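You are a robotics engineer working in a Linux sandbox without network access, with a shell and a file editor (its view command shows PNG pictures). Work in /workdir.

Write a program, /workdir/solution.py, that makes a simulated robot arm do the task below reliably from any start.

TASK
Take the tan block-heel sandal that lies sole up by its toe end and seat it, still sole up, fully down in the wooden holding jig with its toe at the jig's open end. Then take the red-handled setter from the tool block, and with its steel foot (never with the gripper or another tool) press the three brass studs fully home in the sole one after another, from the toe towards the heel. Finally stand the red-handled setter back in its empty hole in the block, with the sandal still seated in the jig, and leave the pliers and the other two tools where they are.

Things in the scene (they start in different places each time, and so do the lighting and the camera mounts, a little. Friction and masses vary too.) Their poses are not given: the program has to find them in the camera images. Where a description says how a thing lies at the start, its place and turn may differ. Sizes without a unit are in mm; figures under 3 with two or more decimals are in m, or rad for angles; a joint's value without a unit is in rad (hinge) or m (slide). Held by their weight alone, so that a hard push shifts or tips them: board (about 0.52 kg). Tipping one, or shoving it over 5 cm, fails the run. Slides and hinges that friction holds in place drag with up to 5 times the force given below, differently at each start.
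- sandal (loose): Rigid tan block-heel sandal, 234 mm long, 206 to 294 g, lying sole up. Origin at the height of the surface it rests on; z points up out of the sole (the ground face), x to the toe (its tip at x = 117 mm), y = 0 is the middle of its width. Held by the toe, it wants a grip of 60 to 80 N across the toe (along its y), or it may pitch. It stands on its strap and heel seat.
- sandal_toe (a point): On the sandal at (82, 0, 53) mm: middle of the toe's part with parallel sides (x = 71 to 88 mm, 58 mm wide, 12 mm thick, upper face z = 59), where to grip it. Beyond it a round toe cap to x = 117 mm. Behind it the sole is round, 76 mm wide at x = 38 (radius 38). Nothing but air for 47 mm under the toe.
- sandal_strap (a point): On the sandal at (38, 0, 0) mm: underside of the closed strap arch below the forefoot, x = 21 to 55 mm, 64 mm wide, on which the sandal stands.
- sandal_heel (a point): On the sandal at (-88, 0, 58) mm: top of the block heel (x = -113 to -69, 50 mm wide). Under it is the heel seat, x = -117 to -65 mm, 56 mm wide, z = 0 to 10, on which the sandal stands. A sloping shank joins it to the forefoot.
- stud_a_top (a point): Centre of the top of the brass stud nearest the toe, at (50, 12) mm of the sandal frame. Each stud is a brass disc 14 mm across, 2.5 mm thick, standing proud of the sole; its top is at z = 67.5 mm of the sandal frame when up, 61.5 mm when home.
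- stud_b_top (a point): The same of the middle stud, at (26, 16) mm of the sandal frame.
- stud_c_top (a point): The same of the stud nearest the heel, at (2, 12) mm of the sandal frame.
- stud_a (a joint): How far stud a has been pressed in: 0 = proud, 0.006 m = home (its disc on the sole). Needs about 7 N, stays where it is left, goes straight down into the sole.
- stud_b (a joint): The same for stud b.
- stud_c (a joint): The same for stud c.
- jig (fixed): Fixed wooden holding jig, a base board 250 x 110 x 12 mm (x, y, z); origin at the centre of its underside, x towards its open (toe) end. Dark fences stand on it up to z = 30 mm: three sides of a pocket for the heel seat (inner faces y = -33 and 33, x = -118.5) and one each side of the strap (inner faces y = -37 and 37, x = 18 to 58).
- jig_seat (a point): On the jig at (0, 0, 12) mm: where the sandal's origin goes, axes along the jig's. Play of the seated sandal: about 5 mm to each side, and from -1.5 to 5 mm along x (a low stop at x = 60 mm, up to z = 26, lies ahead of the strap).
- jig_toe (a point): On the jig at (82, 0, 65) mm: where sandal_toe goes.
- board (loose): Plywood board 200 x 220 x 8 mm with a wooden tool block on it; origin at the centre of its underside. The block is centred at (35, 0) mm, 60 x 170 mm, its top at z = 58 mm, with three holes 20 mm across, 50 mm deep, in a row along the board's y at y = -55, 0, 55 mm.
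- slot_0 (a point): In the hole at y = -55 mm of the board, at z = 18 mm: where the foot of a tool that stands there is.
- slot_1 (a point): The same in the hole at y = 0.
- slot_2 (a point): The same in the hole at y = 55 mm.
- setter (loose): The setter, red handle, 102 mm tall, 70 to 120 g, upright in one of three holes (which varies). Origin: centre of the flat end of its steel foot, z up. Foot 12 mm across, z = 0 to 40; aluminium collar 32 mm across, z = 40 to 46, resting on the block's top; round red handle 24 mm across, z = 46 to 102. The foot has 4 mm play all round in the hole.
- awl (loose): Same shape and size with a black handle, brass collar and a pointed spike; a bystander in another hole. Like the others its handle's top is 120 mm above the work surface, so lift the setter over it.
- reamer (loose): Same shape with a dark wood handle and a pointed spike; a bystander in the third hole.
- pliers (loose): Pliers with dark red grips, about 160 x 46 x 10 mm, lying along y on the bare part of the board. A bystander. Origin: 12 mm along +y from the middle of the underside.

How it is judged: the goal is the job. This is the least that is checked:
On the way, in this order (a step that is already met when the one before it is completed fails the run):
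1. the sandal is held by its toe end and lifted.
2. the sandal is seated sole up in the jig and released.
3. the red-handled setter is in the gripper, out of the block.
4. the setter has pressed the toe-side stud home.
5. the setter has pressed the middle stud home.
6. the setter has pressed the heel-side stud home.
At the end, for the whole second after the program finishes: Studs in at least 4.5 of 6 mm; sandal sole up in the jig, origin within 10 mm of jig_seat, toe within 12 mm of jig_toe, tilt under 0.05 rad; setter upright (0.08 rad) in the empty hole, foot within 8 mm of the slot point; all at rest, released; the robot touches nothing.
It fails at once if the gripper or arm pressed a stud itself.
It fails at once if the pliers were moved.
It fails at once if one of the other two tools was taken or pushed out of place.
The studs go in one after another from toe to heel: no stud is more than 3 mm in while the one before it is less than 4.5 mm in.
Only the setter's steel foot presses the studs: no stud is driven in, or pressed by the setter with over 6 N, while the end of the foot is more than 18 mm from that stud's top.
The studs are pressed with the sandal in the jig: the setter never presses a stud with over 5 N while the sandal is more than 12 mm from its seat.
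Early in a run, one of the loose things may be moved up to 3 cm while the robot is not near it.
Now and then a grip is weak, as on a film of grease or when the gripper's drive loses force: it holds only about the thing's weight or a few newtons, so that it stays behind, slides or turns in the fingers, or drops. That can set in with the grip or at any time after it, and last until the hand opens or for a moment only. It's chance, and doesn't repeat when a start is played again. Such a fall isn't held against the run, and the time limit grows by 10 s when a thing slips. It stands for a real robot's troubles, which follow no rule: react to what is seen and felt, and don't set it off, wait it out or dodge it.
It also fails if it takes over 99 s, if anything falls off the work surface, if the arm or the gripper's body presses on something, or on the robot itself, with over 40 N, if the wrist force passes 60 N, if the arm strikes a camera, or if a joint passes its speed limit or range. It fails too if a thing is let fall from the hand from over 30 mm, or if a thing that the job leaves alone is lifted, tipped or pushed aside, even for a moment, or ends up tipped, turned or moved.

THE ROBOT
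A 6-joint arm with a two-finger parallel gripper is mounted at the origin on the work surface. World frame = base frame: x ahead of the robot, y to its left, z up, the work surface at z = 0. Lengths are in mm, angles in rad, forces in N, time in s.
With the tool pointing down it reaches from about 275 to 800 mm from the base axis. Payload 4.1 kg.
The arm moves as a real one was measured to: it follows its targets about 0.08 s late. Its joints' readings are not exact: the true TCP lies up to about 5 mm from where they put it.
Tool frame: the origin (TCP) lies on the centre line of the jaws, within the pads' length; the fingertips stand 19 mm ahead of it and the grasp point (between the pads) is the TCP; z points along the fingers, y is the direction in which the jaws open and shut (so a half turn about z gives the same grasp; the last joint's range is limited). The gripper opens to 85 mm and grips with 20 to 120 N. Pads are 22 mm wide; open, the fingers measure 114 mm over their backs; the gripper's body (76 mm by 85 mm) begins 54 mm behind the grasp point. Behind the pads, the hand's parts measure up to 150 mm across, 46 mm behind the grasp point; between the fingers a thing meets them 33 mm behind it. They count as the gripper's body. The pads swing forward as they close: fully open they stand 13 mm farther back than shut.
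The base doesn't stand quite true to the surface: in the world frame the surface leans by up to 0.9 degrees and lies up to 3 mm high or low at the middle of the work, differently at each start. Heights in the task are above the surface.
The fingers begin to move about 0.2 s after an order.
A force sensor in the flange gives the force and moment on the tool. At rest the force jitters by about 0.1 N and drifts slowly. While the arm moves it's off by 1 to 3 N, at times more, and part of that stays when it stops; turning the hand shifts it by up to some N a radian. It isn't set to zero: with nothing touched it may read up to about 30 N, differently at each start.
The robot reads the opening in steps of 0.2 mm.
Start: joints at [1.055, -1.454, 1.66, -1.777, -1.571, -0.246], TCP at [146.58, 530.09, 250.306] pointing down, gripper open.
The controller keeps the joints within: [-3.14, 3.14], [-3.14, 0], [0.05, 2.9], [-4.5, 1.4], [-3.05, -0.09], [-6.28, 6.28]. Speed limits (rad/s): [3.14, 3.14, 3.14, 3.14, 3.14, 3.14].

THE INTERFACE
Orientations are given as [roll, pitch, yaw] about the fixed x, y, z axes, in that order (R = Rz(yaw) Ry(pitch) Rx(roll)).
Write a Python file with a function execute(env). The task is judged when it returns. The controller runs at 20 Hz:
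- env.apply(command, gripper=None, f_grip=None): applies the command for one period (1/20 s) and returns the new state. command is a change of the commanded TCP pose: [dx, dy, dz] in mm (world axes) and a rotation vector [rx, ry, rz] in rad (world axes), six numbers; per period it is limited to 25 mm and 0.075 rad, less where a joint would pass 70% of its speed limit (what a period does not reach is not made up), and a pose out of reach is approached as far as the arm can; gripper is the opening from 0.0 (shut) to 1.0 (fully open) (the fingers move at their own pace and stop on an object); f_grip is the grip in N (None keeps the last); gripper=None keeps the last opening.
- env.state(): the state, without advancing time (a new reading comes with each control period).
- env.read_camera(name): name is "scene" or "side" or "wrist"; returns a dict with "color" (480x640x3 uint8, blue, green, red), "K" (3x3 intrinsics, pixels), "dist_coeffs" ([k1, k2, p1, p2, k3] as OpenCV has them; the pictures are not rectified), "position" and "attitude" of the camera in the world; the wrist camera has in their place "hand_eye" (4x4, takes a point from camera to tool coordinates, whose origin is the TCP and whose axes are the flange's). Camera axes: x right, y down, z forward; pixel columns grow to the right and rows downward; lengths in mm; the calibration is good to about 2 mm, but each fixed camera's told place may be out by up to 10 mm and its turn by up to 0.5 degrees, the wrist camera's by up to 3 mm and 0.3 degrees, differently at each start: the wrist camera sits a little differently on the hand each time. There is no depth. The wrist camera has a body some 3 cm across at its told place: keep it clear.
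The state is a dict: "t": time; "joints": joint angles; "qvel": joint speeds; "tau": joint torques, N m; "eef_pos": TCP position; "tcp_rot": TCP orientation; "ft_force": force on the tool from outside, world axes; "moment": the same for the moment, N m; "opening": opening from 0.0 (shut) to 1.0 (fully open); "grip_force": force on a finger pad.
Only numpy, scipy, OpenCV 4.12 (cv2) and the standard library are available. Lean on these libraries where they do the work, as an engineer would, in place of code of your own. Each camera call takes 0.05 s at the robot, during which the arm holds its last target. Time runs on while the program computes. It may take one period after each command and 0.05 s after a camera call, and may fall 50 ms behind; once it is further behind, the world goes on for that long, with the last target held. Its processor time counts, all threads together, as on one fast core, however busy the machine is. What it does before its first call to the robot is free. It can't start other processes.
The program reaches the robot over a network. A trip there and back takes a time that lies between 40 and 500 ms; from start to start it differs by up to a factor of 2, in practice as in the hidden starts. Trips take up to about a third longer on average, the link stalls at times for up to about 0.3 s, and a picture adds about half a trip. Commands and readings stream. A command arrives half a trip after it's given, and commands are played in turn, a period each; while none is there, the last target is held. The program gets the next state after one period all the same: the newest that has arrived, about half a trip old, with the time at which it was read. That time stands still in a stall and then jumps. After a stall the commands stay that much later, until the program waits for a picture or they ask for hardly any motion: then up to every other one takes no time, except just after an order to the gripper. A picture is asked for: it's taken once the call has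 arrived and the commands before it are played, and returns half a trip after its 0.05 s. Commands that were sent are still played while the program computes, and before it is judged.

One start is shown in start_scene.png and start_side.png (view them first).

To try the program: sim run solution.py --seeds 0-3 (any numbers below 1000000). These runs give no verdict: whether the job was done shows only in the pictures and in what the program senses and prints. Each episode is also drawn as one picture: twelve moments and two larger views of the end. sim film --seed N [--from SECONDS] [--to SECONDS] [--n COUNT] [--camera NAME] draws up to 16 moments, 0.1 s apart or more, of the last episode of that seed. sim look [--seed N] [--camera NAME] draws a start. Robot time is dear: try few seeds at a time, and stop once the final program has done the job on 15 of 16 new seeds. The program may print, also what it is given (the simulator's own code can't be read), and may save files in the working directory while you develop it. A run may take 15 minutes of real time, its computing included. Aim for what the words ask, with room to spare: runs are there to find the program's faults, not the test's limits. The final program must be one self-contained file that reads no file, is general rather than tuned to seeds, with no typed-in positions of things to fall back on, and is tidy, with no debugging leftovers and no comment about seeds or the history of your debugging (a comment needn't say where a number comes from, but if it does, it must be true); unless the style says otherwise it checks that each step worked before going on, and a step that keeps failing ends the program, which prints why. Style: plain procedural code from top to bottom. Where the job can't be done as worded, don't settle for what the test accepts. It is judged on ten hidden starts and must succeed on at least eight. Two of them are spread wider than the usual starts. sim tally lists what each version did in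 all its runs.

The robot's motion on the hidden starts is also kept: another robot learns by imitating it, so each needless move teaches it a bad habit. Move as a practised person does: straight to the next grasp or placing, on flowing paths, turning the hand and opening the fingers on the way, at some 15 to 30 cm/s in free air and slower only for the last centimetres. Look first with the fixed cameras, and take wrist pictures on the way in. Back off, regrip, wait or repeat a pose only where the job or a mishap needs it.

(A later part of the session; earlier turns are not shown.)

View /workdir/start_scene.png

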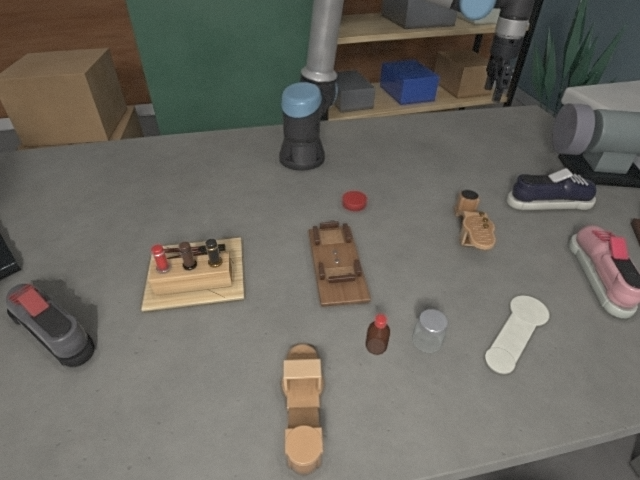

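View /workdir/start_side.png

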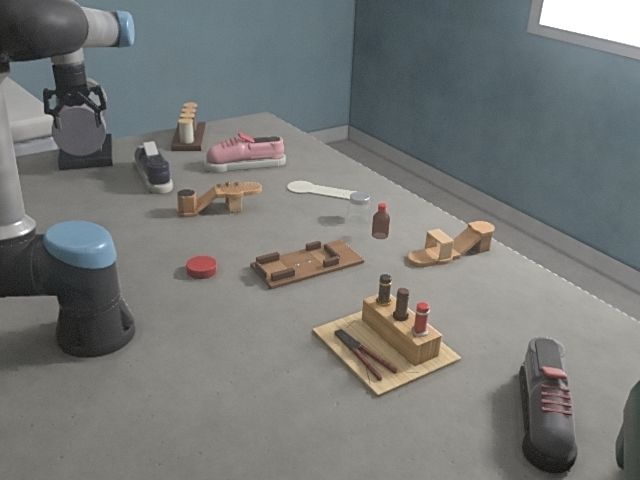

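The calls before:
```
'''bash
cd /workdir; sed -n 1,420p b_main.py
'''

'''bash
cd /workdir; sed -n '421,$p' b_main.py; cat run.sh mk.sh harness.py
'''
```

```text


# ---------------------------------------------------------------- the arm

PERIOD = 0.05
FAST, MEDIUM, SLOW, CREEP = 280.0, 130.0, 45.0, 15.0
TURN_RATE = 1.2
FULL_OPENING = 85.0
HAND_GIVE = 0.035  # mm/N by which a held thing yields without the joints' readings showing it
DOWN = pose(rpy=(np.pi, 0, 0))


def step(robot, T=None, opening=None, grip=None):
    """Command a pose (or hold the last one) for one period."""
    last = robot["target"]
    T = last if T is None else T
    turn = Rotation.from_matrix(T[:3, :3] @ last[:3, :3].T).as_rotvec()
    gripper = None if opening is None else opening / FULL_OPENING
    robot["state"] = robot["env"].apply(np.r_[T[:3, 3] - last[:3, 3], turn], gripper, grip)
    robot["target"] = T
    robot["recent"] = robot["recent"][-3:] + [robot["state"]]


def hand_pose(robot):
    return pose(robot["state"]["eef_pos"], robot["state"]["tcp_rot"])


def gap(robot):
    return robot["state"]["opening"] * FULL_OPENING


def push(robot):
    """The force on the hand, over what it was at the last wrist picture."""
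    return robot["state"]["ft_force"] - robot["rest_force"]


def give(robot):
    """mm/N by which arm and hand together yield to an upward push; the arm is softer farther out."""
    return HAND_GIVE + 0.077 * (np.hypot(*robot["target"][:2, 3]) / 556) ** 2


def wait(robot, seconds, done=lambda: False):
    """Hold still until done() or until the readings are so many seconds newer."""
    end = robot["state"]["t"] + seconds
    while not done() and robot["state"]["t"] < end:
        step(robot)
    return done()


def plan(start, legs, blend=0.3):
    """One pose a period along (pose, speed) legs, with the corners and the ends rounded off."""
    poses, times = [start], [0.0]
    for T, speed in legs:
        times.append(times[-1] + max(distance(poses[-1], T) / speed, turn_between(poses[-1], T) / TURN_RATE, 0.01))
        poses.append(T)
    turns = [np.zeros(3)]
    for T in poses[1:]:
        turn = Rotation.from_matrix(T[:3, :3] @ start[:3, :3].T).as_rotvec()
        other_way = turn * (1 - 2 * np.pi / (np.linalg.norm(turn) + 1e-9))
        turns.append(min(turn, other_way, key=lambda v: np.linalg.norm(v - turns[-1])) if turn.any() else turn)
    ticks = np.arange(-0.75 * blend, times[-1] + 0.75 * blend + 0.02, 0.01)
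    path = np.array([np.interp(ticks, times, column) for column in np.c_[np.array(poses)[:, :3, 3], turns].T]).T
    for width in (blend, blend / 2):
        path = uniform_filter1d(path, round(width * 100) | 1, axis=0, mode="nearest")
    attitude = shifted(start, -start[:3, 3])
    return [from_twist(v) @ attitude for v in path[:3:-5][::-1]]


def follow(robot, path, alarm=lambda: False, opening=None):
    """Play a path, setting the fingers half way along. On an alarm, brake and return False."""
    for i, T in enumerate(path):
        step(robot, T, opening if i == len(path) // 2 else None)
        if alarm():
            robot["alarm_at"] = hand_pose(robot)
            stride = twist(between(T, path[min(i + 1, len(path) - 1)]))
            for share in (0.7, 0.45, 0.2):
                step(robot, robot["target"] @ from_twist(stride * share))
            return False
    robot["alarm_at"] = robot["target"]
    return True


def move(robot, legs, alarm=lambda: False, opening=None):
    return follow(robot, plan(robot["target"], legs), alarm, opening)


def come_down(robot, legs, alarm=lambda: False):
    """Like move, but pass through the last pose still sinking at creeping speed."""
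    end = legs[-1][0]
    path = plan(robot["target"], legs + [(raised(end, -8), CREEP)], 0.2)
    while len(path) > 1 and path[-1][2, 3] < end[2, 3] - 1.5:
        path.pop()
    return follow(robot, path, alarm)


def creep(robot, origin, direction, length, lead):
    """One period of creeping towards origin + length * direction; False once there.

    The readings come late, so past the origin the command runs at most lead ahead of them.
    """
    commanded = (robot["target"][:3, 3] - origin) @ direction
    reached = max((robot["state"]["eef_pos"] - origin) @ direction, 0)
    advance = np.clip(min(length, reached + lead) - commanded, 0, CREEP * PERIOD)
    step(robot, shifted(robot["target"], direction * advance))
    return commanded + advance < length - 0.01


def feel(robot, goal, force, overshoot=30.0):
    """Creep straight to a pose's place; True if something pushes back with this force on the way.

    overshoot is about the most force that can build up before the readings show the touch.
    """
    lead = overshoot * give(robot)
    origin = robot["target"][:3, 3]
    length = distance(robot["target"], goal)
    direction = (goal[:3, 3] - origin) / max(length, 1e-6)
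    deadline = robot["state"]["t"] + 2 + length / 3

    def touched():
        return -push(robot) @ direction > force

    while creep(robot, origin, direction, length, lead) and not touched() and robot["state"]["t"] < deadline:
        pass
    wait(robot, 0.8, lambda: touched() or distance(hand_pose(robot), goal) < 0.15)
    return touched()


def touch_down(robot, rest):
    """Lower what is held until it rests on something, which should be at about the pose rest."""
    return any(feel(robot, raised(rest, dz), 3) for dz in (0, -2, -4, -6) if rest[2, 3] + dz < robot["target"][2, 3])


def close_fingers(robot, width, grip, path=()):
    """Close at the end of a path; True if the fingers then hold this width with this force."""
    follow(robot, path[:-2])
    step(robot, path[-2] if path else None, 0.0, grip)
    follow(robot, path[-1:])
    robot["held"] = width, grip
    return wait(robot, 1.5, lambda: not grip_failed(robot))


def grip_failed(robot):
    width, grip = robot["held"]
    return abs(gap(robot) - width) > 6 or robot["state"]["grip_force"] < 0.75 * grip


def hand_empty(robot):
    return gap(robot) < robot["held"][0] - 9


def release(robot, opening):
    step(robot, opening=opening)
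    if not wait(robot, 2.5, lambda: gap(robot) > opening - 4):
        raise Failure("the fingers do not open")


def look(robot):
    """Take a wrist picture, and with it the force reading of the hand at rest."""
    shot = robot["env"].read_camera("wrist")
    state = robot["state"] = robot["env"].state()
    robot["recent"], robot["rest_force"] = [state], state["ft_force"]
    hand = hand_pose(robot)
    at_rest = np.abs(state["qvel"]).max() < 0.02
    if at_rest and (distance(hand, robot["target"]) > 4 or turn_between(hand, robot["target"]) > 0.03):
        robot["target"] = hand  # the controller has cut a command short
    return make_view(shot, hand @ robot["mount"], hand, state["opening"])


def look_from(robot, camera):
    shot = robot["env"].read_camera(camera)
    robot["state"] = robot["env"].state()
    return make_view(shot, pose(shot["position"], shot["attitude"]))


def find_mount(env):
    """The wrist camera's pose on the hand, corrected by where it sees the open fingertips."""
    shot = env.read_camera("wrist")
    view = make_view(shot, shot["hand_eye"])
    view["hidden"][int(project(view, (11, 0, -9))[1]):] = 1
    error, quality = fit([view], PADS, np.eye(4), (3, 3, 3, 0.001, 0.001, 0.01), reaches=(20, 12, 8, 4, 3, 3))
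    print("  mount", twist(error)[:3].round(2), quality) #DBG
    return np.linalg.inv(error) @ shot["hand_eye"] if quality > 0.45 else shot["hand_eye"]


def note_free_moment(robot):
    robot["free_moments"].append((hand_pose(robot)[:3, :3], robot["state"]["moment"]))


def moving_evenly(robot):
    """Whether the recent readings are free of the hand's own inertia."""
    states = robot["recent"]
    speeds = [(b["eef_pos"] - a["eef_pos"])[:2] / (b["t"] - a["t"]) for a, b in zip(states, states[1:]) if b["t"] > a["t"]]
    return len(states) == 1 or (len(speeds) == 3 and np.linalg.norm(speeds[-1] - speeds[0]) < 25)


def load_moment(robot):
    """The recent moment about the jaws' axis, less that of the empty hand.

    Part of the sensor's offset turns with the hand; it is estimated from the empty readings so far.
    """
    R0, moment0 = robot["free_moments"][-1]
    A = np.vstack([R - R0 for R, _ in robot["free_moments"]] + [0.2 * np.eye(3)])
    b = np.concatenate([moment - moment0 for _, moment in robot["free_moments"]] + [np.zeros(3)])
    turning = np.linalg.lstsq(A, b, rcond=None)[0]
    R = hand_pose(robot)[:3, :3]
    moment = np.mean([state["moment"] for state in robot["recent"]], axis=0)
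    return (moment - moment0 - (R - R0) @ turning) @ R[:, 1]


# ---------------------------------------------------------------- the first look

def red_slot(view, board):
    """Which hole the red handle stands in, or None."""
    handles = transform(board, SLOTS[:, None] + [(0, 0, z) for z in (60, 70, 80, 97, 102)])
    red = redness(sample(view["image"], project(view, handles))).mean(axis=1)
    return int(np.argmax(red)) if red.max() > 0.4 else None


def first_look(robot):
    """Rough poses of the sandal, the jig and the board, the setter's hole, and the pictures themselves."""
    world = {"first_views": {camera: look_from(robot, camera) for camera in ("scene", "side")}}
    for name, model in (("sandal", SANDAL), ("jig", JIG), ("board", BOARD + tool_handles(SLOTS))):
        for view in world["first_views"].values():
            world[name], quality = survey(view, model)
            print("  survey", name, round(float(quality), 2)) #DBG
            if quality > 0.3:
                break
        else:
            raise Failure(f"the fixed cameras do not show the {name}")
    world["slot"] = red_slot(view, world["board"])
    if world["slot"] is None:
        raise Failure("no red handle stands in the tool block")
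    return world


# ---------------------------------------------------------------- the sandal

TOE = np.array([82.0, 0.0, 51.0])
TOE_GRASP = pose(TOE) @ DOWN
TOE_WIDTH, TOE_GRIP = 56.5, 76.0
SEAT = pose((1.75, 0, 12))  # the middle of the jig's play
CARRY_HEIGHT = 42.0  # over the seat; the fences stand 18 mm over it


def find_standing_sandal(robot, world):
    """Come close over the sandal and measure its pose; None if it is not where it was seen."""
    guess = world["sandal"]
    over = guess @ pose((60, 0, 94)) @ DOWN
    way_in = (robot["target"] - over)[:2, 3]
    move(robot, [(shifted(over, (*(35 * way_in / np.linalg.norm(way_in)), 50)), FAST), (over, 200)])
    view = look(robot)
    note_free_moment(robot)
    candidates = search(view, warmth(view["image"]), SANDAL, turned(guess, np.linspace(-0.45, 0.45, 10)), 170, 7)
    sandal, quality = best_fit(view, SANDAL, candidates, ON_BENCH, 2, reaches=(16, 10, 6, 4, 3))
    print("  sandal", quality, candidates[0][0], twist(between(guess, sandal)).round(3)) #DBG
    return levelled(sandal, TOE) if quality > 0.45 else None


def find_fallen_sandal(robot, world):
    """Look for the sandal from higher up: it may lie askew, and on the jig."""
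    guess = pose((*world["sandal"][:2, 3], 0), (0, 0, yaw_of(world["sandal"])))
    for _ in range(2):
        over = guess @ pose((30, 0, 190)) @ DOWN
        move(robot, [(raised(robot["target"], 50), MEDIUM), (over, FAST)], opening=FULL_OPENING)
        view = look(robot)
        note_free_moment(robot)
        guesses = [raised(T, z) @ pose(rpy=(roll, 0, 0)) for T in turned(guess, np.linspace(-1.2, 1.2, 17))
                   for z, roll in ((0, 0), (12, 0), (30, 0), (15, 0.35), (15, -0.35))]
        candidates = (search(view, tanness(view["image"]), SANDAL, guesses, 220, 6)[:5]
                      + search(view, warmth(view["image"]), SANDAL, guesses, 220, 6)[:3]
                      + [(0, world["jig"] @ SEAT)])
        sandal, quality = best_fit(view, SANDAL, candidates, (30, 30, 15, 0.25, 0.15, 0.3), 9,
                                   [(JIG, world["jig"])], (12, 8, 6, 4, 3, 3))
        print("  fallen sandal", quality, twist(between(world["jig"], sandal)).round(3)) #DBG
        if quality > 0.4:
            return sandal if tilt_of(sandal) > 0.06 else levelled(sandal, TOE)
        guess, quality = survey(look_from(robot, "scene"), SANDAL)
        if quality < 0.3:
            break
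    raise Failure("the sandal is nowhere to be seen sole up")


def is_seated(sandal, jig):
    offset = between(jig @ SEAT, sandal)
    errors = transform(offset, [TOE, (-88, 0, 58)]) - [TOE, (-88, 0, 58)]
    return bool((np.abs(errors) < [(6, 7, 7), (6, 9, 11)]).all() and tilt_of(offset) < 0.08)


def find_toe(view, guess, others, spread):
    """Fit the sandal, of which only the toe is in sight, trying it with the heel sunk as well."""
    toes = [(0, guess @ pose(TOE, (0, pitch, 0))) for pitch in (0, -0.13, -0.26)]
    toe, quality = best_fit(view, about(SANDAL_CLOSE, TOE), toes, spread, 3, others)
    return toe @ pose(-TOE), quality


def measure_toe_grasp(view, robot, world):
    """The hand's pose in the frame of the sandal it holds (as gripped, unless it has slipped), or None."""
    hand = hand_pose(robot)
    sandal, quality = find_toe(view, hand @ np.linalg.inv(TOE_GRASP), [(JIG, world["jig"])], (4, 2, 4, 0.01, 0.1, 0.03))
    slip = twist(between(hand @ DOWN, sandal @ pose(TOE)))
    print("  toe", quality, slip.round(3), round(load_moment(robot), 3)) #DBG
    if quality < 0.25:
        return None
    if np.linalg.norm(slip[:3]) < 4.5 and -0.04 < slip[4] < 0.07 and abs(slip[5]) < 0.03:
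        return TOE_GRASP
    return between(sandal, hand)


def find_jig(view, robot, world):
    """Measure the jig past the held sandal, and carry the correction over to the board."""
    held = [(SANDAL, hand_pose(robot) @ np.linalg.inv(TOE_GRASP))]
    evidence = warmth(view["image"])
    evidence[draw_parts(view, held)[0] > 0] = 0.3
    candidates = search(view, evidence, JIG, [world["jig"]], 100, 4)
    jig, quality = best_fit(view, JIG, candidates, (30, 30, 4, 0.005, 0.005, 0.05), 1, held, (16, 10, 6, 4, 3, 3))
    print("  jig", quality, twist(between(world["jig"], jig)).round(3)) #DBG
    if quality > 0.35:
        world["board"] = shifted(world["board"], jig[:3, 3] - world["jig"][:3, 3])
        world["jig"] = levelled(jig, TOE)
    return quality > 0.35


def lower_into_jig(robot, world, grasp):
    """Lower the firmly held sandal; True if it comes to rest on the floor of the jig."""
    place = raised(world["jig"] @ SEAT @ grasp, 1.5)  # held by the toe, the sandal sags a little
    legs = [(raised(place, 29), MEDIUM), (raised(place, 4), SLOW)]
    if tilt_of(robot["target"] @ np.linalg.inv(grasp)) > 0.03:
        legs.insert(0, (levelled(robot["target"] @ np.linalg.inv(grasp), TOE) @ grasp, MEDIUM))
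    free = come_down(robot, legs, lambda: push(robot)[2] > 10)
    rests = free and touch_down(robot, place)
    print("  seat push %.1f dz %.1f" % (push(robot)[2], robot["state"]["eef_pos"][2] - place[2, 3])) #DBG
    return rests and robot["state"]["eef_pos"][2] < place[2, 3] + 7


def carry_sandal(robot, world):
    """Carry the gripped sandal over and into the jig. If it slips, put it down and return False."""
    start, grasp = world["sandal"], TOE_GRASP
    off_ground = robot["target"][2, 3] + 12

    def slipping():
        lifted = robot["recent"][0]["eef_pos"][2] > off_ground
        return grip_failed(robot) or (lifted and moving_evenly(robot) and load_moment(robot) < 0.05)

    for _ in range(4):
        here = levelled(robot["target"] @ np.linalg.inv(grasp), TOE)
        over = raised(world["jig"] @ SEAT, CARRY_HEIGHT)
        rise = max(over[2, 3] - 5, start[2, 3] + 35) - here[2, 3]
        move(robot, [(raised(here, max(rise, 0)) @ grasp, MEDIUM), (over @ grasp, FAST)], slipping)
        world["sandal"] = robot["alarm_at"] @ np.linalg.inv(grasp)
        view = look(robot)
        if hand_empty(robot):
            return False
        at_jig = distance(robot["target"], over @ grasp) < 45 and find_jig(view, robot, world)
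        measured = measure_toe_grasp(view, robot, world)
        if measured is None or slipping():
            break
        grasp = measured
        if at_jig and lower_into_jig(robot, world, grasp):
            world["sandal"] = world["jig"] @ SEAT
            return True
    world["sandal"] = world["jig"] @ SEAT if at_jig else start
    put_down = world["sandal"] @ TOE_GRASP
    move(robot, [(raised(put_down, max(robot["target"][2, 3] - put_down[2, 3], 0)), MEDIUM)], lambda: hand_empty(robot))
    if hand_empty(robot):
        world["sandal"] = robot["alarm_at"] @ np.linalg.inv(TOE_GRASP)
    else:
        feel(robot, raised(put_down, 1), 12)
    return False


def seat_sandal(robot, world):
    """Take the sandal by its toe and leave it seated in the jig."""
    sandal = find_standing_sandal(robot, world)
    for _ in range(5):
        world["sandal"] = find_fallen_sandal(robot, world) if sandal is None else sandal
        if is_seated(world["sandal"], world["jig"]):
            return
        pick = world["sandal"] @ TOE_GRASP
        path = plan(robot["target"], [(pick @ pose((0, 0, -32)), 200), (pick, 100)], 0.25)
        placed = close_fingers(robot, TOE_WIDTH, TOE_GRIP, path) and carry_sandal(robot, world)
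        release(robot, 80)
        if placed:
            sandal, quality = find_toe(look(robot), world["sandal"], [(JIG, world["jig"])], (4, 4, 4, 0.02, 0.04, 0.03))
            print("  released", quality, twist(between(world["jig"] @ SEAT, sandal)).round(3)) #DBG
            if quality > 0.25 and is_seated(sandal, world["jig"]):
                return
        print("The sandal slipped or is not seated: looking for it again.")
        sandal = None
    raise Failure("the sandal could not be seated in the jig")


# ---------------------------------------------------------------- the setter in its hole and in the hand

HANDLE = np.array([0.0, 0.0, 79.0])
HANDLE_GRASP = pose(HANDLE) @ DOWN
HANDLE_WIDTH, HANDLE_GRIP, HANDLE_OPENING = 22.5, 100.0, 50.0
RED_HANDLE = [(disc(0, 0, 11.2, 46, 101.5), RED)]
OVER_TOOLS = 128.0  # the foot's height over the slot point that clears the other handles
HOLE_DEPTH = 40.0  # from the block's top to the slot point


def hole_pose(robot, world):
    """The setter's pose in its hole, turned so that the jaws open across the row of tools."""
    hole = world["board"] @ pose(SLOTS[world["slot"]])
    return min(turned(hole, (np.pi / 2, -np.pi / 2)), key=lambda T: turn_between(robot["target"], T @ DOWN))


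def upright_at(robot, world, foot):
    hole = hole_pose(robot, world)
    return shifted(hole, foot - hole[:3, 3])


def board_model(world):
    return BOARD + tool_handles(np.delete(SLOTS, world["slot"], axis=0))


def scenery(world):
    return [(board_model(world), world["board"]), (JIG, world["jig"]), (SANDAL, world["sandal"])]
```

```text
def find_board(view, world, others=()):
    guesses = turned(world["board"], np.linspace(-0.3, 0.3, 7))
    candidates = search(view, warmth(view["image"]), BOARD, guesses, 130, 6)
    board, quality = best_fit(view, board_model(world), [(0, world["board"])] + candidates, ON_BENCH, 3, others)
    print("  board", quality, twist(between(world["board"], board)).round(3)) #DBG
    if quality < 0.25:
        raise Failure("the tool board is not where it was seen")
    world["board"] = board


def find_setter_in_hole(robot, world):
    """Move over the hole and measure the setter that stands in it; None if it does not."""
    over = raised(hole_pose(robot, world) @ HANDLE_GRASP, 75)
    legs = [(over, FAST)]
    if np.linalg.norm((over - robot["target"])[:2, 3]) > 30:
        legs.insert(0, (raised(robot["target"], max(over[2, 3] - 30 - robot["target"][2, 3], 0)), 220))
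    move(robot, legs, opening=HANDLE_OPENING)
    view = look(robot)
    find_board(view, world)
    hole = hole_pose(robot, world)
    setter, quality = fit([view], SETTER, hole, (2.5, 2.5, 1, 0.004, 0.004, 0.001), scenery(world)[:1], (8, 5, 3, 3))
    top = redness(sample(view["image"], project(view, transform(setter, disc(0, 0, 8, 102, 102)))[None]))
    print("  standing", quality, top.mean(), twist(between(hole, setter)).round(3)) #DBG
    return setter if quality > 0.25 and top.mean() > 0.8 and distance(setter, hole) < 6 else None


def measure_handle_grasp(view, robot, expected):
    """The hand's pose in the frame of the setter it holds: the expected one unless the setter has slipped."""
    if hand_empty(robot):
        raise Dropped
    hand = hand_pose(robot)
    handle = hand @ np.linalg.inv(expected) @ pose(HANDLE)
    guesses = [handle @ pose(rpy=(0, pitch, 0)) @ pose((0, 0, -slide))
               for slide in range(-12, 37, 4) for pitch in (-0.4, -0.25, -0.12, 0, 0.12, 0.25, 0.4)]
    candidates = [(0, handle)] + search(view, redness(view["image"]), about(RED_HANDLE, HANDLE), guesses, 0, 2)
    fits = [fit([view], about(SETTER, HANDLE), T, (1.5, 0.5, 5, 0.005, 0.05, 0.001), reaches=(8, 5, 3, 3))
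            for _, T in candidates[:6]]
    found, quality = max(fits, key=lambda pair: pair[1])
    if fits[0][1] > 0.85 * quality:
        found, quality = fits[0]
    foot_shift = transform(between(handle, found), -HANDLE) + HANDLE
    print("  held", np.round([q for _, q in fits], 2), twist(between(handle, found)).round(3), foot_shift.round(1)) #DBG
    if quality < 0.25 or (np.abs(foot_shift) < (3.5, 3.5, 3.5)).all():
        return expected
    return between(found @ pose(-HANDLE), hand)


def carry_setter(robot, legs, grasp):
    """Move the held setter along (setter pose, speed) legs and take a picture at their end."""
    if not move(robot, [(T @ grasp, speed) for T, speed in legs], lambda: hand_empty(robot)):
        raise Dropped
    view = look(robot)
    return view, measure_handle_grasp(view, robot, grasp)


def lifting_legs(robot, world, grasp, height):
    """Legs that take the held setter along its axis out of where it stands, and up to a height."""
    setter = robot["target"] @ np.linalg.inv(grasp)
    rise = max(height - setter[2, 3], 0)
    out = setter @ pose((0, 0, min(rise, HOLE_DEPTH + 5)))
    return [(out, 160), (upright_at(robot, world, np.r_[out[:2, 3], setter[2, 3] + rise]), FAST)]


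# ---------------------------------------------------------------- pressing

EARLY_TOUCH = 3.5  # the foot meets the first stud about this much sooner than the pictures say


def press(robot, touch, stud):
    """Creep down on a stud until it has run its way and the force rises at its stop.

    touch is the hand's height at which the foot should meet the stud's top when that is up.
    stud keeps how far it has been driven and the force that took. Returns by how much the hand
    ended up higher than expected, or None if the setter gives way in the fingers.
    """
    origin = np.r_[robot["target"][:2, 3], touch - stud["driven"]]
    depth = STUD_TRAVEL - stud["driven"] + give(robot) * 14
    foot, extra = None, 0.0
    last_moved = last_firm = robot["state"]["t"]
    while True:
        now, place, force = robot["state"]["t"], robot["state"]["eef_pos"], push(robot)[2]
        if not grip_failed(robot):
            last_firm = now
        if force > 5.5 and np.linalg.norm((place - origin)[:2]) < 6 and not grip_failed(robot):
            z = place[2] + HAND_GIVE * force
            stud["driven"] += 0 if foot is None else max(foot - z, 0)
            foot = z if foot is None else min(foot, z)
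            if stud["driven"] < 4.8:
                stud["drag"] = max(stud["drag"], force)
            if force > 39 or force > stud["drag"] + 8:
                print("  pressed", {k: round(float(v), 2) for k, v in stud.items()}, "f %.1f foot %.1f" % (force, foot - touch)) #DBG
                return foot + STUD_TRAVEL - touch
            aim = min(stud["drag"] + 12, 43)
            depth = origin[2] - foot + max(STUD_TRAVEL - stud["driven"], 0) + give(robot) * aim
        else:
            foot = None
        if now > last_firm + 0.5 or place[2] < touch - STUD_TRAVEL - 6 or extra > 4:
            print("  gave way", stud, force, place[2] - touch) #DBG
            return None
        if creep(robot, origin, np.array([0, 0, -1.0]), depth + extra, 6.5):
            last_moved = now
        elif now > last_moved + 0.55:
            extra, last_moved = extra + (0.7 if force > 5.5 else 2.1), now


def regrip_on_stud(robot):
    """With the foot standing on a stud, ease the fingers open and take hold of the handle afresh."""
    move(robot, [(hand_pose(robot), SLOW)])
    grasp = measure_handle_grasp(look(robot), robot, HANDLE_GRASP)
    setter = hand_pose(robot) @ np.linalg.inv(grasp)
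    release(robot, 32)
    look(robot)
    if not close_fingers(robot, HANDLE_WIDTH, HANDLE_GRIP, plan(robot["target"], [(setter @ HANDLE_GRASP, SLOW)], 0.2)):
        if hand_empty(robot):
            raise Dropped
    return HANDLE_GRASP


def press_studs(robot, world, grasp):
    """Press the studs that are not home yet, from the toe to the heel. Returns the grasp at the end."""
    def on_stud(index, height):
        return upright_at(robot, world, transform(world["sandal"], STUDS[index]) + (0, 0, height))

    def hover(legs, grasp):
        view, grasp = carry_setter(robot, legs, grasp)
        others = [(JIG, world["jig"]), (SETTER, hand_pose(robot) @ np.linalg.inv(grasp))]
        sandal, quality = fit([view], SANDAL, world["sandal"], (4, 4, 3, 0.012, 0.012, 0.03), others)
        print("  seated", quality, twist(between(world["jig"] @ SEAT, sandal)).round(3)) #DBG
        if quality < 0.25 or not is_seated(sandal, world["jig"]):
            raise Failure("the sandal is no longer seated in the jig")
        world["sandal"] = sandal
        return grasp

    todo = [index for index, stud in enumerate(world["studs"]) if not stud["home"]]
    if not todo:
        return grasp
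    clear = hole_pose(robot, world)[2, 3] + OVER_TOOLS
    grasp = hover(lifting_legs(robot, world, grasp, clear) + [(on_stud(todo[0], 45), FAST)], grasp)
    offset = EARLY_TOUCH
    for index in todo:
        stud = world["studs"][index]
        stud["drag"] = max(stud["drag"], min(other["drag"] for other in world["studs"][:max(index, 1)]))
        for _ in range(4):
            touch = on_stud(index, offset) @ grasp
            height = robot["target"][2, 3] - touch[2, 3]
            legs = [(raised(touch, 14), MEDIUM), (raised(touch, 4.5), 60)]
            if height < 8:
                legs = [(raised(robot["target"], 8 - height), 80), (raised(touch, 8), MEDIUM), (raised(touch, 3), 60)]
            if not come_down(robot, legs, lambda: hand_empty(robot)):
                raise Dropped
            error = press(robot, touch[2, 3], stud)
            if error is not None:
                stud["home"], offset = True, offset + error
                break
            print("The setter gave way in the fingers: taking hold of it again.")
            grasp, offset = regrip_on_stud(robot), EARLY_TOUCH
            grasp = hover([(on_stud(index, 25), MEDIUM)], grasp)
        else:
            raise Failure("a stud could not be pressed home")
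    return grasp


def return_setter(robot, world, grasp, offset):
    """Stand the held setter in its hole, where it stood at this offset from the middle, and let go."""
    hole = hole_pose(robot, world)
    over = raised(hole, OVER_TOOLS)
    legs = lifting_legs(robot, world, grasp, over[2, 3] - 10) + [(over, FAST)]
    for _ in range(4):
        view, grasp = carry_setter(robot, legs, grasp)
        find_board(view, world, [(SETTER, hand_pose(robot) @ np.linalg.inv(grasp))])
        if distance(hole, hole_pose(robot, world)) > 2.5:  # else the way the setter came out is the better guide
            hole = hole_pose(robot, world)
        place = shifted(hole, offset) @ grasp
        print("  place-pick", twist(between(world["pick"], place)).round(3)) #DBG
        legs = [(place @ pose((0, 0, -85)), 220)] if distance(robot["target"], raised(place, OVER_TOOLS)) > 12 else []
        legs += [(raised(place, HOLE_DEPTH + 18), 220), (raised(place, HOLE_DEPTH + 5), 70)]
        if not come_down(robot, legs, lambda: hand_empty(robot)):
            raise Dropped
        if not feel(robot, raised(place, HOLE_DEPTH - 6), 6):
            come_down(robot, [(raised(place, 6), 100)], lambda: push(robot)[2] > 10)
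            touch_down(robot, raised(place, -0.5))
            release(robot, HANDLE_OPENING)
            return
        print("The foot missed the hole: looking again.")
        hole, offset = hole_pose(robot, world), np.zeros(3)
        legs = [(raised(hole, HOLE_DEPTH + 35), MEDIUM)]
    raise Failure("the setter does not go into its hole")


# ---------------------------------------------------------------- a fallen setter

STANDING = 0.7  # the most tilt at which the setter is taken along its axis
LYING_SLOPE, LYING_HEIGHT = 0.068, 13.5  # of the handle's axis when collar and end lie on the bench


def bench_height(world, place):
    """The bench's height at a place, going by the jig and the board."""
    things = (world["jig"], world["board"])
    return np.average([T[2, 3] for T in things], weights=[1 / (np.linalg.norm(T[:2, 3] - place) + 30) for T in things])


def lattice(x0, x1, y0, y1, z0, z1, spacing):
    axes = [np.linspace(a, b, int((b - a) / spacing) + 2) for a, b in ((x0, x1), (y0, y1), (z0, z1))]
    return np.stack(np.meshgrid(*axes), axis=-1).reshape(-1, 3)


# Points that fill the half-open fingers, their linkage, the gripper's body, the camera and the wrist.
HAND_POINTS = np.concatenate([lattice(-11, 11, 12, 26, 0, 18, 9), lattice(-11, 11, -26, -12, 0, 18, 9),
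                              lattice(-11, 11, 12, 33, -25, -5, 9), lattice(-11, 11, -33, -12, -25, -5, 9),
                              lattice(-18, 18, -64, 64, -54, -34, 14), lattice(-38, 38, -43, 43, -150, -54, 20),
                              lattice(58, 92, -17, 17, -140, -106, 17), lattice(-55, 55, -55, 55, -280, -160, 40)])


def clearance_test(world):
    """A function that gives the hand's least distance from the bench and the known things."""
    hulls = [ConvexHull(transform(T, vertices)).equations for model, T in scenery(world) for vertices, _ in model]

    def clearance(hand):
        points = transform(hand, HAND_POINTS)
        points = points[points[:, 2] < 150]
        gaps = [(points @ hull[:, :3].T + hull[:, 3]).max(axis=1).min(initial=50) for hull in hulls]
        return min(gaps + [points[:, 2].min(initial=50) - bench_height(world, hand[:2, 3])])

    return clearance


def awkwardness(robot, hand):
    """Grows with the turn needed to reach a hand pose, and as its wrist leaves the arm's easy range."""
    radius = np.linalg.norm(transform(hand, (0, 0, -250))[:2])
    return turn_between(robot["target"], hand) + (max(300 - radius, 0) + max(radius - 790, 0)) / 5


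def spot_new_red(robot, world):
    """Where the fixed cameras see a red thing that was not there at first, or None."""
    for camera, first in world["first_views"].items():
        view = look_from(robot, camera)
        new = redness(view["image"]) * (cv2.dilate(redness(first["image"]), np.ones((5, 5))) < 0.3)
        places = blobs(view, cv2.morphologyEx(new, cv2.MORPH_CLOSE, np.ones((5, 5))), 20, 35)
        if places:
            return min(places, key=lambda place: np.linalg.norm(place - robot["alarm_at"][:3, 3]))
    return None


def fit_loose_setter(views, world, guesses, count):
    """The setter's pose, however it lies, and the quality of the fit; guesses are poses of its handle."""
    view = views[-1]
    candidates = search(view, redness(view["image"]), about(RED_HANDLE, HANDLE), guesses, 200, 3)
    fits = [fit(views, about(SETTER, HANDLE), T, (12, 12, 12, 0.2, 0.2, 0.001), scenery(world), (10, 7, 5, 4, 3, 3))
            for score, T in candidates[:count] if score > 0.35]
    handle, quality = max(fits, key=lambda pair: pair[1], default=(np.eye(4), 0.0))
    print("  loose", np.round([q for _, q in fits], 2), [round(c[0], 2) for c in candidates[:3]], handle[:3, 3].round(1), handle[:3, 2].round(3)) #DBG
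    return handle @ pose(-HANDLE), quality


def find_loose_setter(robot, world, place=None):
    """Look down on the setter, at a given place or wherever it has gone, until it lies still."""
    last = None
    for _ in range(7):
        if place is None:
            move(robot, [(raised(robot["target"], max(215 - robot["target"][2, 3], 0)), FAST)])
            place = spot_new_red(robot, world)
            place = robot["alarm_at"][:3, 3] if place is None else place
        over = upright_at(robot, world, (place[0], place[1], 200)) @ pose((-15, 0, 0)) @ DOWN
        if last is None or distance(robot["target"], over) > 70:
            move(robot, [(over, FAST)], opening=HANDLE_OPENING)
        view = look(robot)
        centre = back_project(view, (320, 220), 15)
        attitudes = [(0, tilt, azimuth) for tilt, count in ((0, 1), (0.3, 8), (0.7, 12), (1.2, 16), (1.64, 24))
                     for azimuth in np.linspace(0, 2 * np.pi, count, endpoint=False)]
        guesses = [pose((*centre[:2], z + 13 + 66 * max(np.cos(rpy[1]), 0)), rpy) for rpy in attitudes for z in (3, 45)]
        setter, quality = fit_loose_setter([view], world, guesses, 8)
        if quality < 0.3:
            place, last = None, None
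        elif tilt_of(setter) < STANDING or (last is not None and np.abs(np.subtract(*(project(view, transform(T, HANDLE)) for T in (last, setter)))).max() < 4):
            return setter, view
        else:
            place, last = transform(setter, HANDLE), setter
    raise Failure("the fallen setter cannot be found lying still")


def settled(world, handle):
    """The setter's pose from its handle's. One that lies flat rests on its collar and its end."""
    axis = handle[:3, 2]
    if abs(axis[2] + np.sin(LYING_SLOPE)) < 0.12 and handle[2, 3] - bench_height(world, handle[:2, 3]) < 19:
        place = (*handle[:2, 3], (handle[2, 3] + bench_height(world, handle[:2, 3]) + LYING_HEIGHT) / 2)
        handle = pose(place, (0, np.pi / 2 + LYING_SLOPE, np.arctan2(axis[1], axis[0])))
    return handle @ pose(-HANDLE)


def choose_grasp(robot, world, setter):
    """The grasp with the most room for the hand, and the setter's pose turned about its axis to suit.

    A standing setter is taken along its axis. A lying one is taken aslant, so that the hand leans
    one way to pick it up and the other way to stand it on its foot, or failing that from above.
    """
    if tilt_of(setter) < STANDING:
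        rolls, grasps = np.linspace(-np.pi, np.pi, 16, endpoint=False), [(HANDLE_GRASP, 0)]
    else:
        rolls = np.arctan2(setter[2, 1], setter[2, 0]) + np.linspace(-0.6, 0.6, 5)
        grasps = [(pose((up, 0, z), (0, lean, 0)) @ DOWN, cost + abs(z - 79) / 10 + up / 4)
                  for lean, cost in ((0.8, 0), (1.0, 1.5)) for up in (6, 10) for z in (74, 82, 90)]
        grasps += [(pose((up, 0, z), (0, np.pi / 2, 0)) @ pose(rpy=(0, 0, flip)) @ DOWN, 6 + up / 4)
                   for up in (8, 13) for z in (65, 85) for flip in (0, np.pi)]
    clearance = clearance_test(world)

    def merit(option):
        T, grasp, cost = option
        hand = T @ grasp
        room = min(clearance(hand), clearance(hand @ pose((0, 0, -35))))
        return 3 * min(room, 1) + 0.1 * min(room, 10) - cost - 6 * abs(hand[2, 1]) - 0.5 * awkwardness(robot, hand)

    setter, grasp, _ = max(((T, *grasp) for T in turned(setter, rolls) for grasp in grasps), key=merit)
    print("  grasp", twist(grasp).round(2), "lean %.2f room %.1f" % (np.arccos(-grasp[2, 2]), clearance(setter @ grasp))) #DBG
    if clearance(setter @ grasp) < -6:
        raise Failure("the fallen setter lies where the fingers cannot reach it")
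    return setter, grasp


def choose_rest(robot, world, grasp, upright):
    """A pose for the held setter, upright or lying, on free bench near by where the hand has room."""
    first = world["first_views"]["scene"]
    grid = np.stack(np.meshgrid(np.arange(150, 900, 5), np.arange(-700, 700, 5), indexing="ij"), axis=-1)
    colours = sample(first["image"], project(first, np.dstack([grid, np.zeros(grid.shape[:2])])))
    bare = (np.ptp(colours, axis=2) < 14) & (np.abs(colours.mean(axis=2) - 120) < 45)
    room = 5 * cv2.distanceTransform(bare.astype(np.uint8), cv2.DIST_L2, 3)
    reach = np.linalg.norm(grid, axis=2)
    way = np.linalg.norm(grid - robot["target"][:2, 3], axis=2)
    merit = np.where((reach > 420) & (reach < 620), np.minimum(room, 95) - 0.08 * way, -np.inf)
    spot = grid.reshape(-1, 2)[np.argmax(merit)]
    clearance = clearance_test(world)

    def cost(rest):
        leaning = rest @ (grasp if upright else pose(HANDLE + (10, 0, 0), (0, 0.8, 0)) @ DOWN)
        camera = (transform(leaning, robot["mount"][:3, 3])[:2] - grid[0, 0]) / 5
        camera_room = sample(room, camera[None, None, ::-1])[0, 0] if upright else 0
        return (awkwardness(robot, rest @ grasp) + 0.3 * awkwardness(robot, leaning)
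                - min(clearance(leaning), 25) / 3 - min(camera_room, 40) / 25)

    shape = np.eye(4) if upright else pose((0, 0, LYING_HEIGHT), (0, -np.pi / 2 - LYING_SLOPE, 0)) @ pose(-HANDLE)
    places = turned(pose((*spot, bench_height(world, spot))), np.linspace(-np.pi, np.pi, 16, endpoint=False))
    return min((place @ shape for place in places), key=cost)


def shift_lying_setter(robot, world, setter, first_view):
    """Pick up the lying setter and stand it on the bench, or at least lay it where it is easy to take.

    Returns where it is then, or None if that is not known.
    """
    setter, grasp = choose_grasp(robot, world, setter)
    before = setter @ grasp @ pose((0, 0, -60))
    move(robot, [(raised(before, 70), 200), (before, MEDIUM)], opening=38)
    handle, quality = fit([first_view, look(robot)], about(SETTER, HANDLE), setter @ pose(HANDLE),
                          (8, 8, 8, 0.15, 0.15, 0.001), scenery(world), (16, 10, 7, 4, 3, 3))
    print("  two views", quality, twist(between(setter @ pose(HANDLE), handle)).round(3), handle[:3, 3].round(1), handle[:3, 2].round(3)) #DBG
    if quality < 0.25:
        return None
    setter, grasp = choose_grasp(robot, world, settled(world, handle))
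    pick = setter @ grasp
    move(robot, [(pick @ pose((0, 0, -45)), MEDIUM), (pick @ pose((0, 0, -22)), 80)])
    look(robot)
    if feel(robot, pick, 4):
        move(robot, [(hand_pose(robot) @ pose((0, 0, -2)), SLOW)])
    if not close_fingers(robot, HANDLE_WIDTH, HANDLE_GRIP):
        raise Dropped
    grasp = between(setter, robot["target"])
    upright = grasp[2, 2] < -0.3 and distance(robot["target"], pick) < 6
    rest = choose_rest(robot, world, grasp, upright)
    legs = [(raised(T, 200 - (T @ grasp)[2, 3]), 200) for T in (setter, rest)] + [(raised(rest, 20), 200)]
    _, grasp = carry_setter(robot, legs, grasp)
    come_down(robot, [(raised(rest, 16) @ grasp, SLOW), (raised(rest, 8) @ grasp, SLOW)])
    feel(robot, raised(rest, -12) @ grasp, 3, overshoot=20)
    wait(robot, 0.5)
    move(robot, [(raised(hand_pose(robot), push(robot)[2] * HAND_GIVE), SLOW)])
    release(robot, HANDLE_OPENING)
    back = robot["target"] @ pose((0, 0, -60))
    move(robot, [(back, MEDIUM), (raised(back, 60), 200)])
    return transform(rest, HANDLE)


def recover_setter(robot, world):
    """Find the setter and, if it lies, stand it up. Returns its pose, turned for the hand to take it."""
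    place = None
    for _ in range(5):
        setter, view = find_loose_setter(robot, world, place)
        if tilt_of(setter) < STANDING:
            return choose_grasp(robot, world, setter if tilt_of(setter) > 0.12 else levelled(setter, HANDLE))[0]
        try:
            place = shift_lying_setter(robot, world, setter, view)
        except Dropped:
            release(robot, HANDLE_OPENING)
            move(robot, [(robot["target"] @ pose((0, 0, -50)), MEDIUM)])
            place = None
    raise Failure("the fallen setter could not be stood up")


# ---------------------------------------------------------------- the job

def use_setter(robot, world):
    """Take the setter, press the studs with it and stand it back in its hole."""
    world["studs"] = [{"driven": 0.0, "drag": 7.0, "home": False} for _ in STUDS]
    setter = find_setter_in_hole(robot, world)
    if setter is None:
        raise Failure("the red-handled setter does not stand in its hole")
    for _ in range(5):
        offset = (setter - hole_pose(robot, world))[:3, 3] * (1, 1, 0)
        pick = setter @ HANDLE_GRASP
        world["pick"] = pick #DBG
        path = plan(robot["target"], [(pick @ pose((0, 0, -48)), 200), (pick, 110)], 0.25)
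        try:
            if not close_fingers(robot, HANDLE_WIDTH, HANDLE_GRIP, path):
                raise Dropped
            grasp = press_studs(robot, world, HANDLE_GRASP)
            return_setter(robot, world, grasp, offset if np.linalg.norm(offset) < 5 else np.zeros(3))
        except Dropped:
            print("The setter slipped from the fingers: looking for it.")
            release(robot, HANDLE_OPENING)
        near_hole = np.linalg.norm((robot["alarm_at"] - hole_pose(robot, world))[:2, 3]) < 25
        setter = find_setter_in_hole(robot, world) if near_hole else None
        if setter is not None and all(stud["home"] for stud in world["studs"]):
            return
        if setter is None:
            setter = recover_setter(robot, world)
    raise Failure("the setter keeps slipping")


def execute(env):
    state = env.state()
    robot = {"env": env, "state": state, "recent": [state], "free_moments": [],
             "target": pose(state["eef_pos"], state["tcp_rot"])}
    try:
        world = first_look(robot)
        robot["mount"] = find_mount(env)
        note_free_moment(robot)
        seat_sandal(robot, world)
        use_setter(robot, world)
        print("Done: the sandal is seated, its studs are home and the setter is back in its hole.")
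    except Failure as reason:
        print("Stopped:", reason)
#!/bin/bash
# usage: run.sh body.py seeds [hook.py]
cd /workdir; cat a_vision.py $1 harness.py $3 > devrun.py; sim run devrun.py --seeds $2 > last.txt
python3 - <<'P'
import re,os
t=open('/workdir/last.txt').read()
for blk in re.split(r'(?m)^(?=seed \d+:)',t):
    m=re.match(r'seed (\d+):.*?KEY (\d+)',blk,re.S)
    if m: os.rename(f'/workdir/data/k{m[2]}.pkl',f'/workdir/data/run{m[1]}.pkl')
P
grep -v KEY last.txt
mk () 
{ 
    sed "s/GRIPF/$1/;s/DIST/$2/;s/NOPEN/$3/;s/OPEN\/85/$4\/85/;s/ZMAX/${5:-999}/" hook_drop.tmpl > hook.py
}


import pickle as _pk, traceback as _tb
_execute = execute
class _Rec:
    def __init__(s, env): s.env=env; s.log=[]; s.pics=[]; s.fits=[]; s.cmd=None
    def state(s): return s.env.state()
    def apply(s, c, gripper=None, f_grip=None):
        c, gripper, f_grip = _hook(s, np.array(c, float), gripper, f_grip)
        if s.cmd is None: s.cmd=np.array(s.env.state()['eef_pos'])
        s.cmd=s.cmd+c[:3]
        st=s.env.apply(c, gripper, f_grip); s.log.append((s.cmd,gripper,st)); return st
    def read_camera(s, n):
        im=s.env.read_camera(n); s.pics.append((n,im,s.env.state(),len(s.log))); return im
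def _hook(s,c,g,f): return c,g,f
_fit=fit
def execute(env):
    global fit
    r=_Rec(env)
    def fit(view, model, guess, spread, others=(), *a, **k):
        T,q=_fit(view, model, guess, spread, others, *a, **k)
        r.fits.append((len(r.pics)-1,view[0]['camera'],np.packbits(view[0]['hidden']),model,guess,list(others),T,q)); return T,q
    try: _execute(r)
    except Exception: print(_tb.format_exc())
    key='%d'%(r.pics[0][1]['position'][0]*1000); print('KEY',key)
    _pk.dump((r.pics,r.log,r.fits),open('/workdir/data/k%s.pkl'%key,'wb'))
np.set_printoptions(suppress=True,linewidth=200)
```

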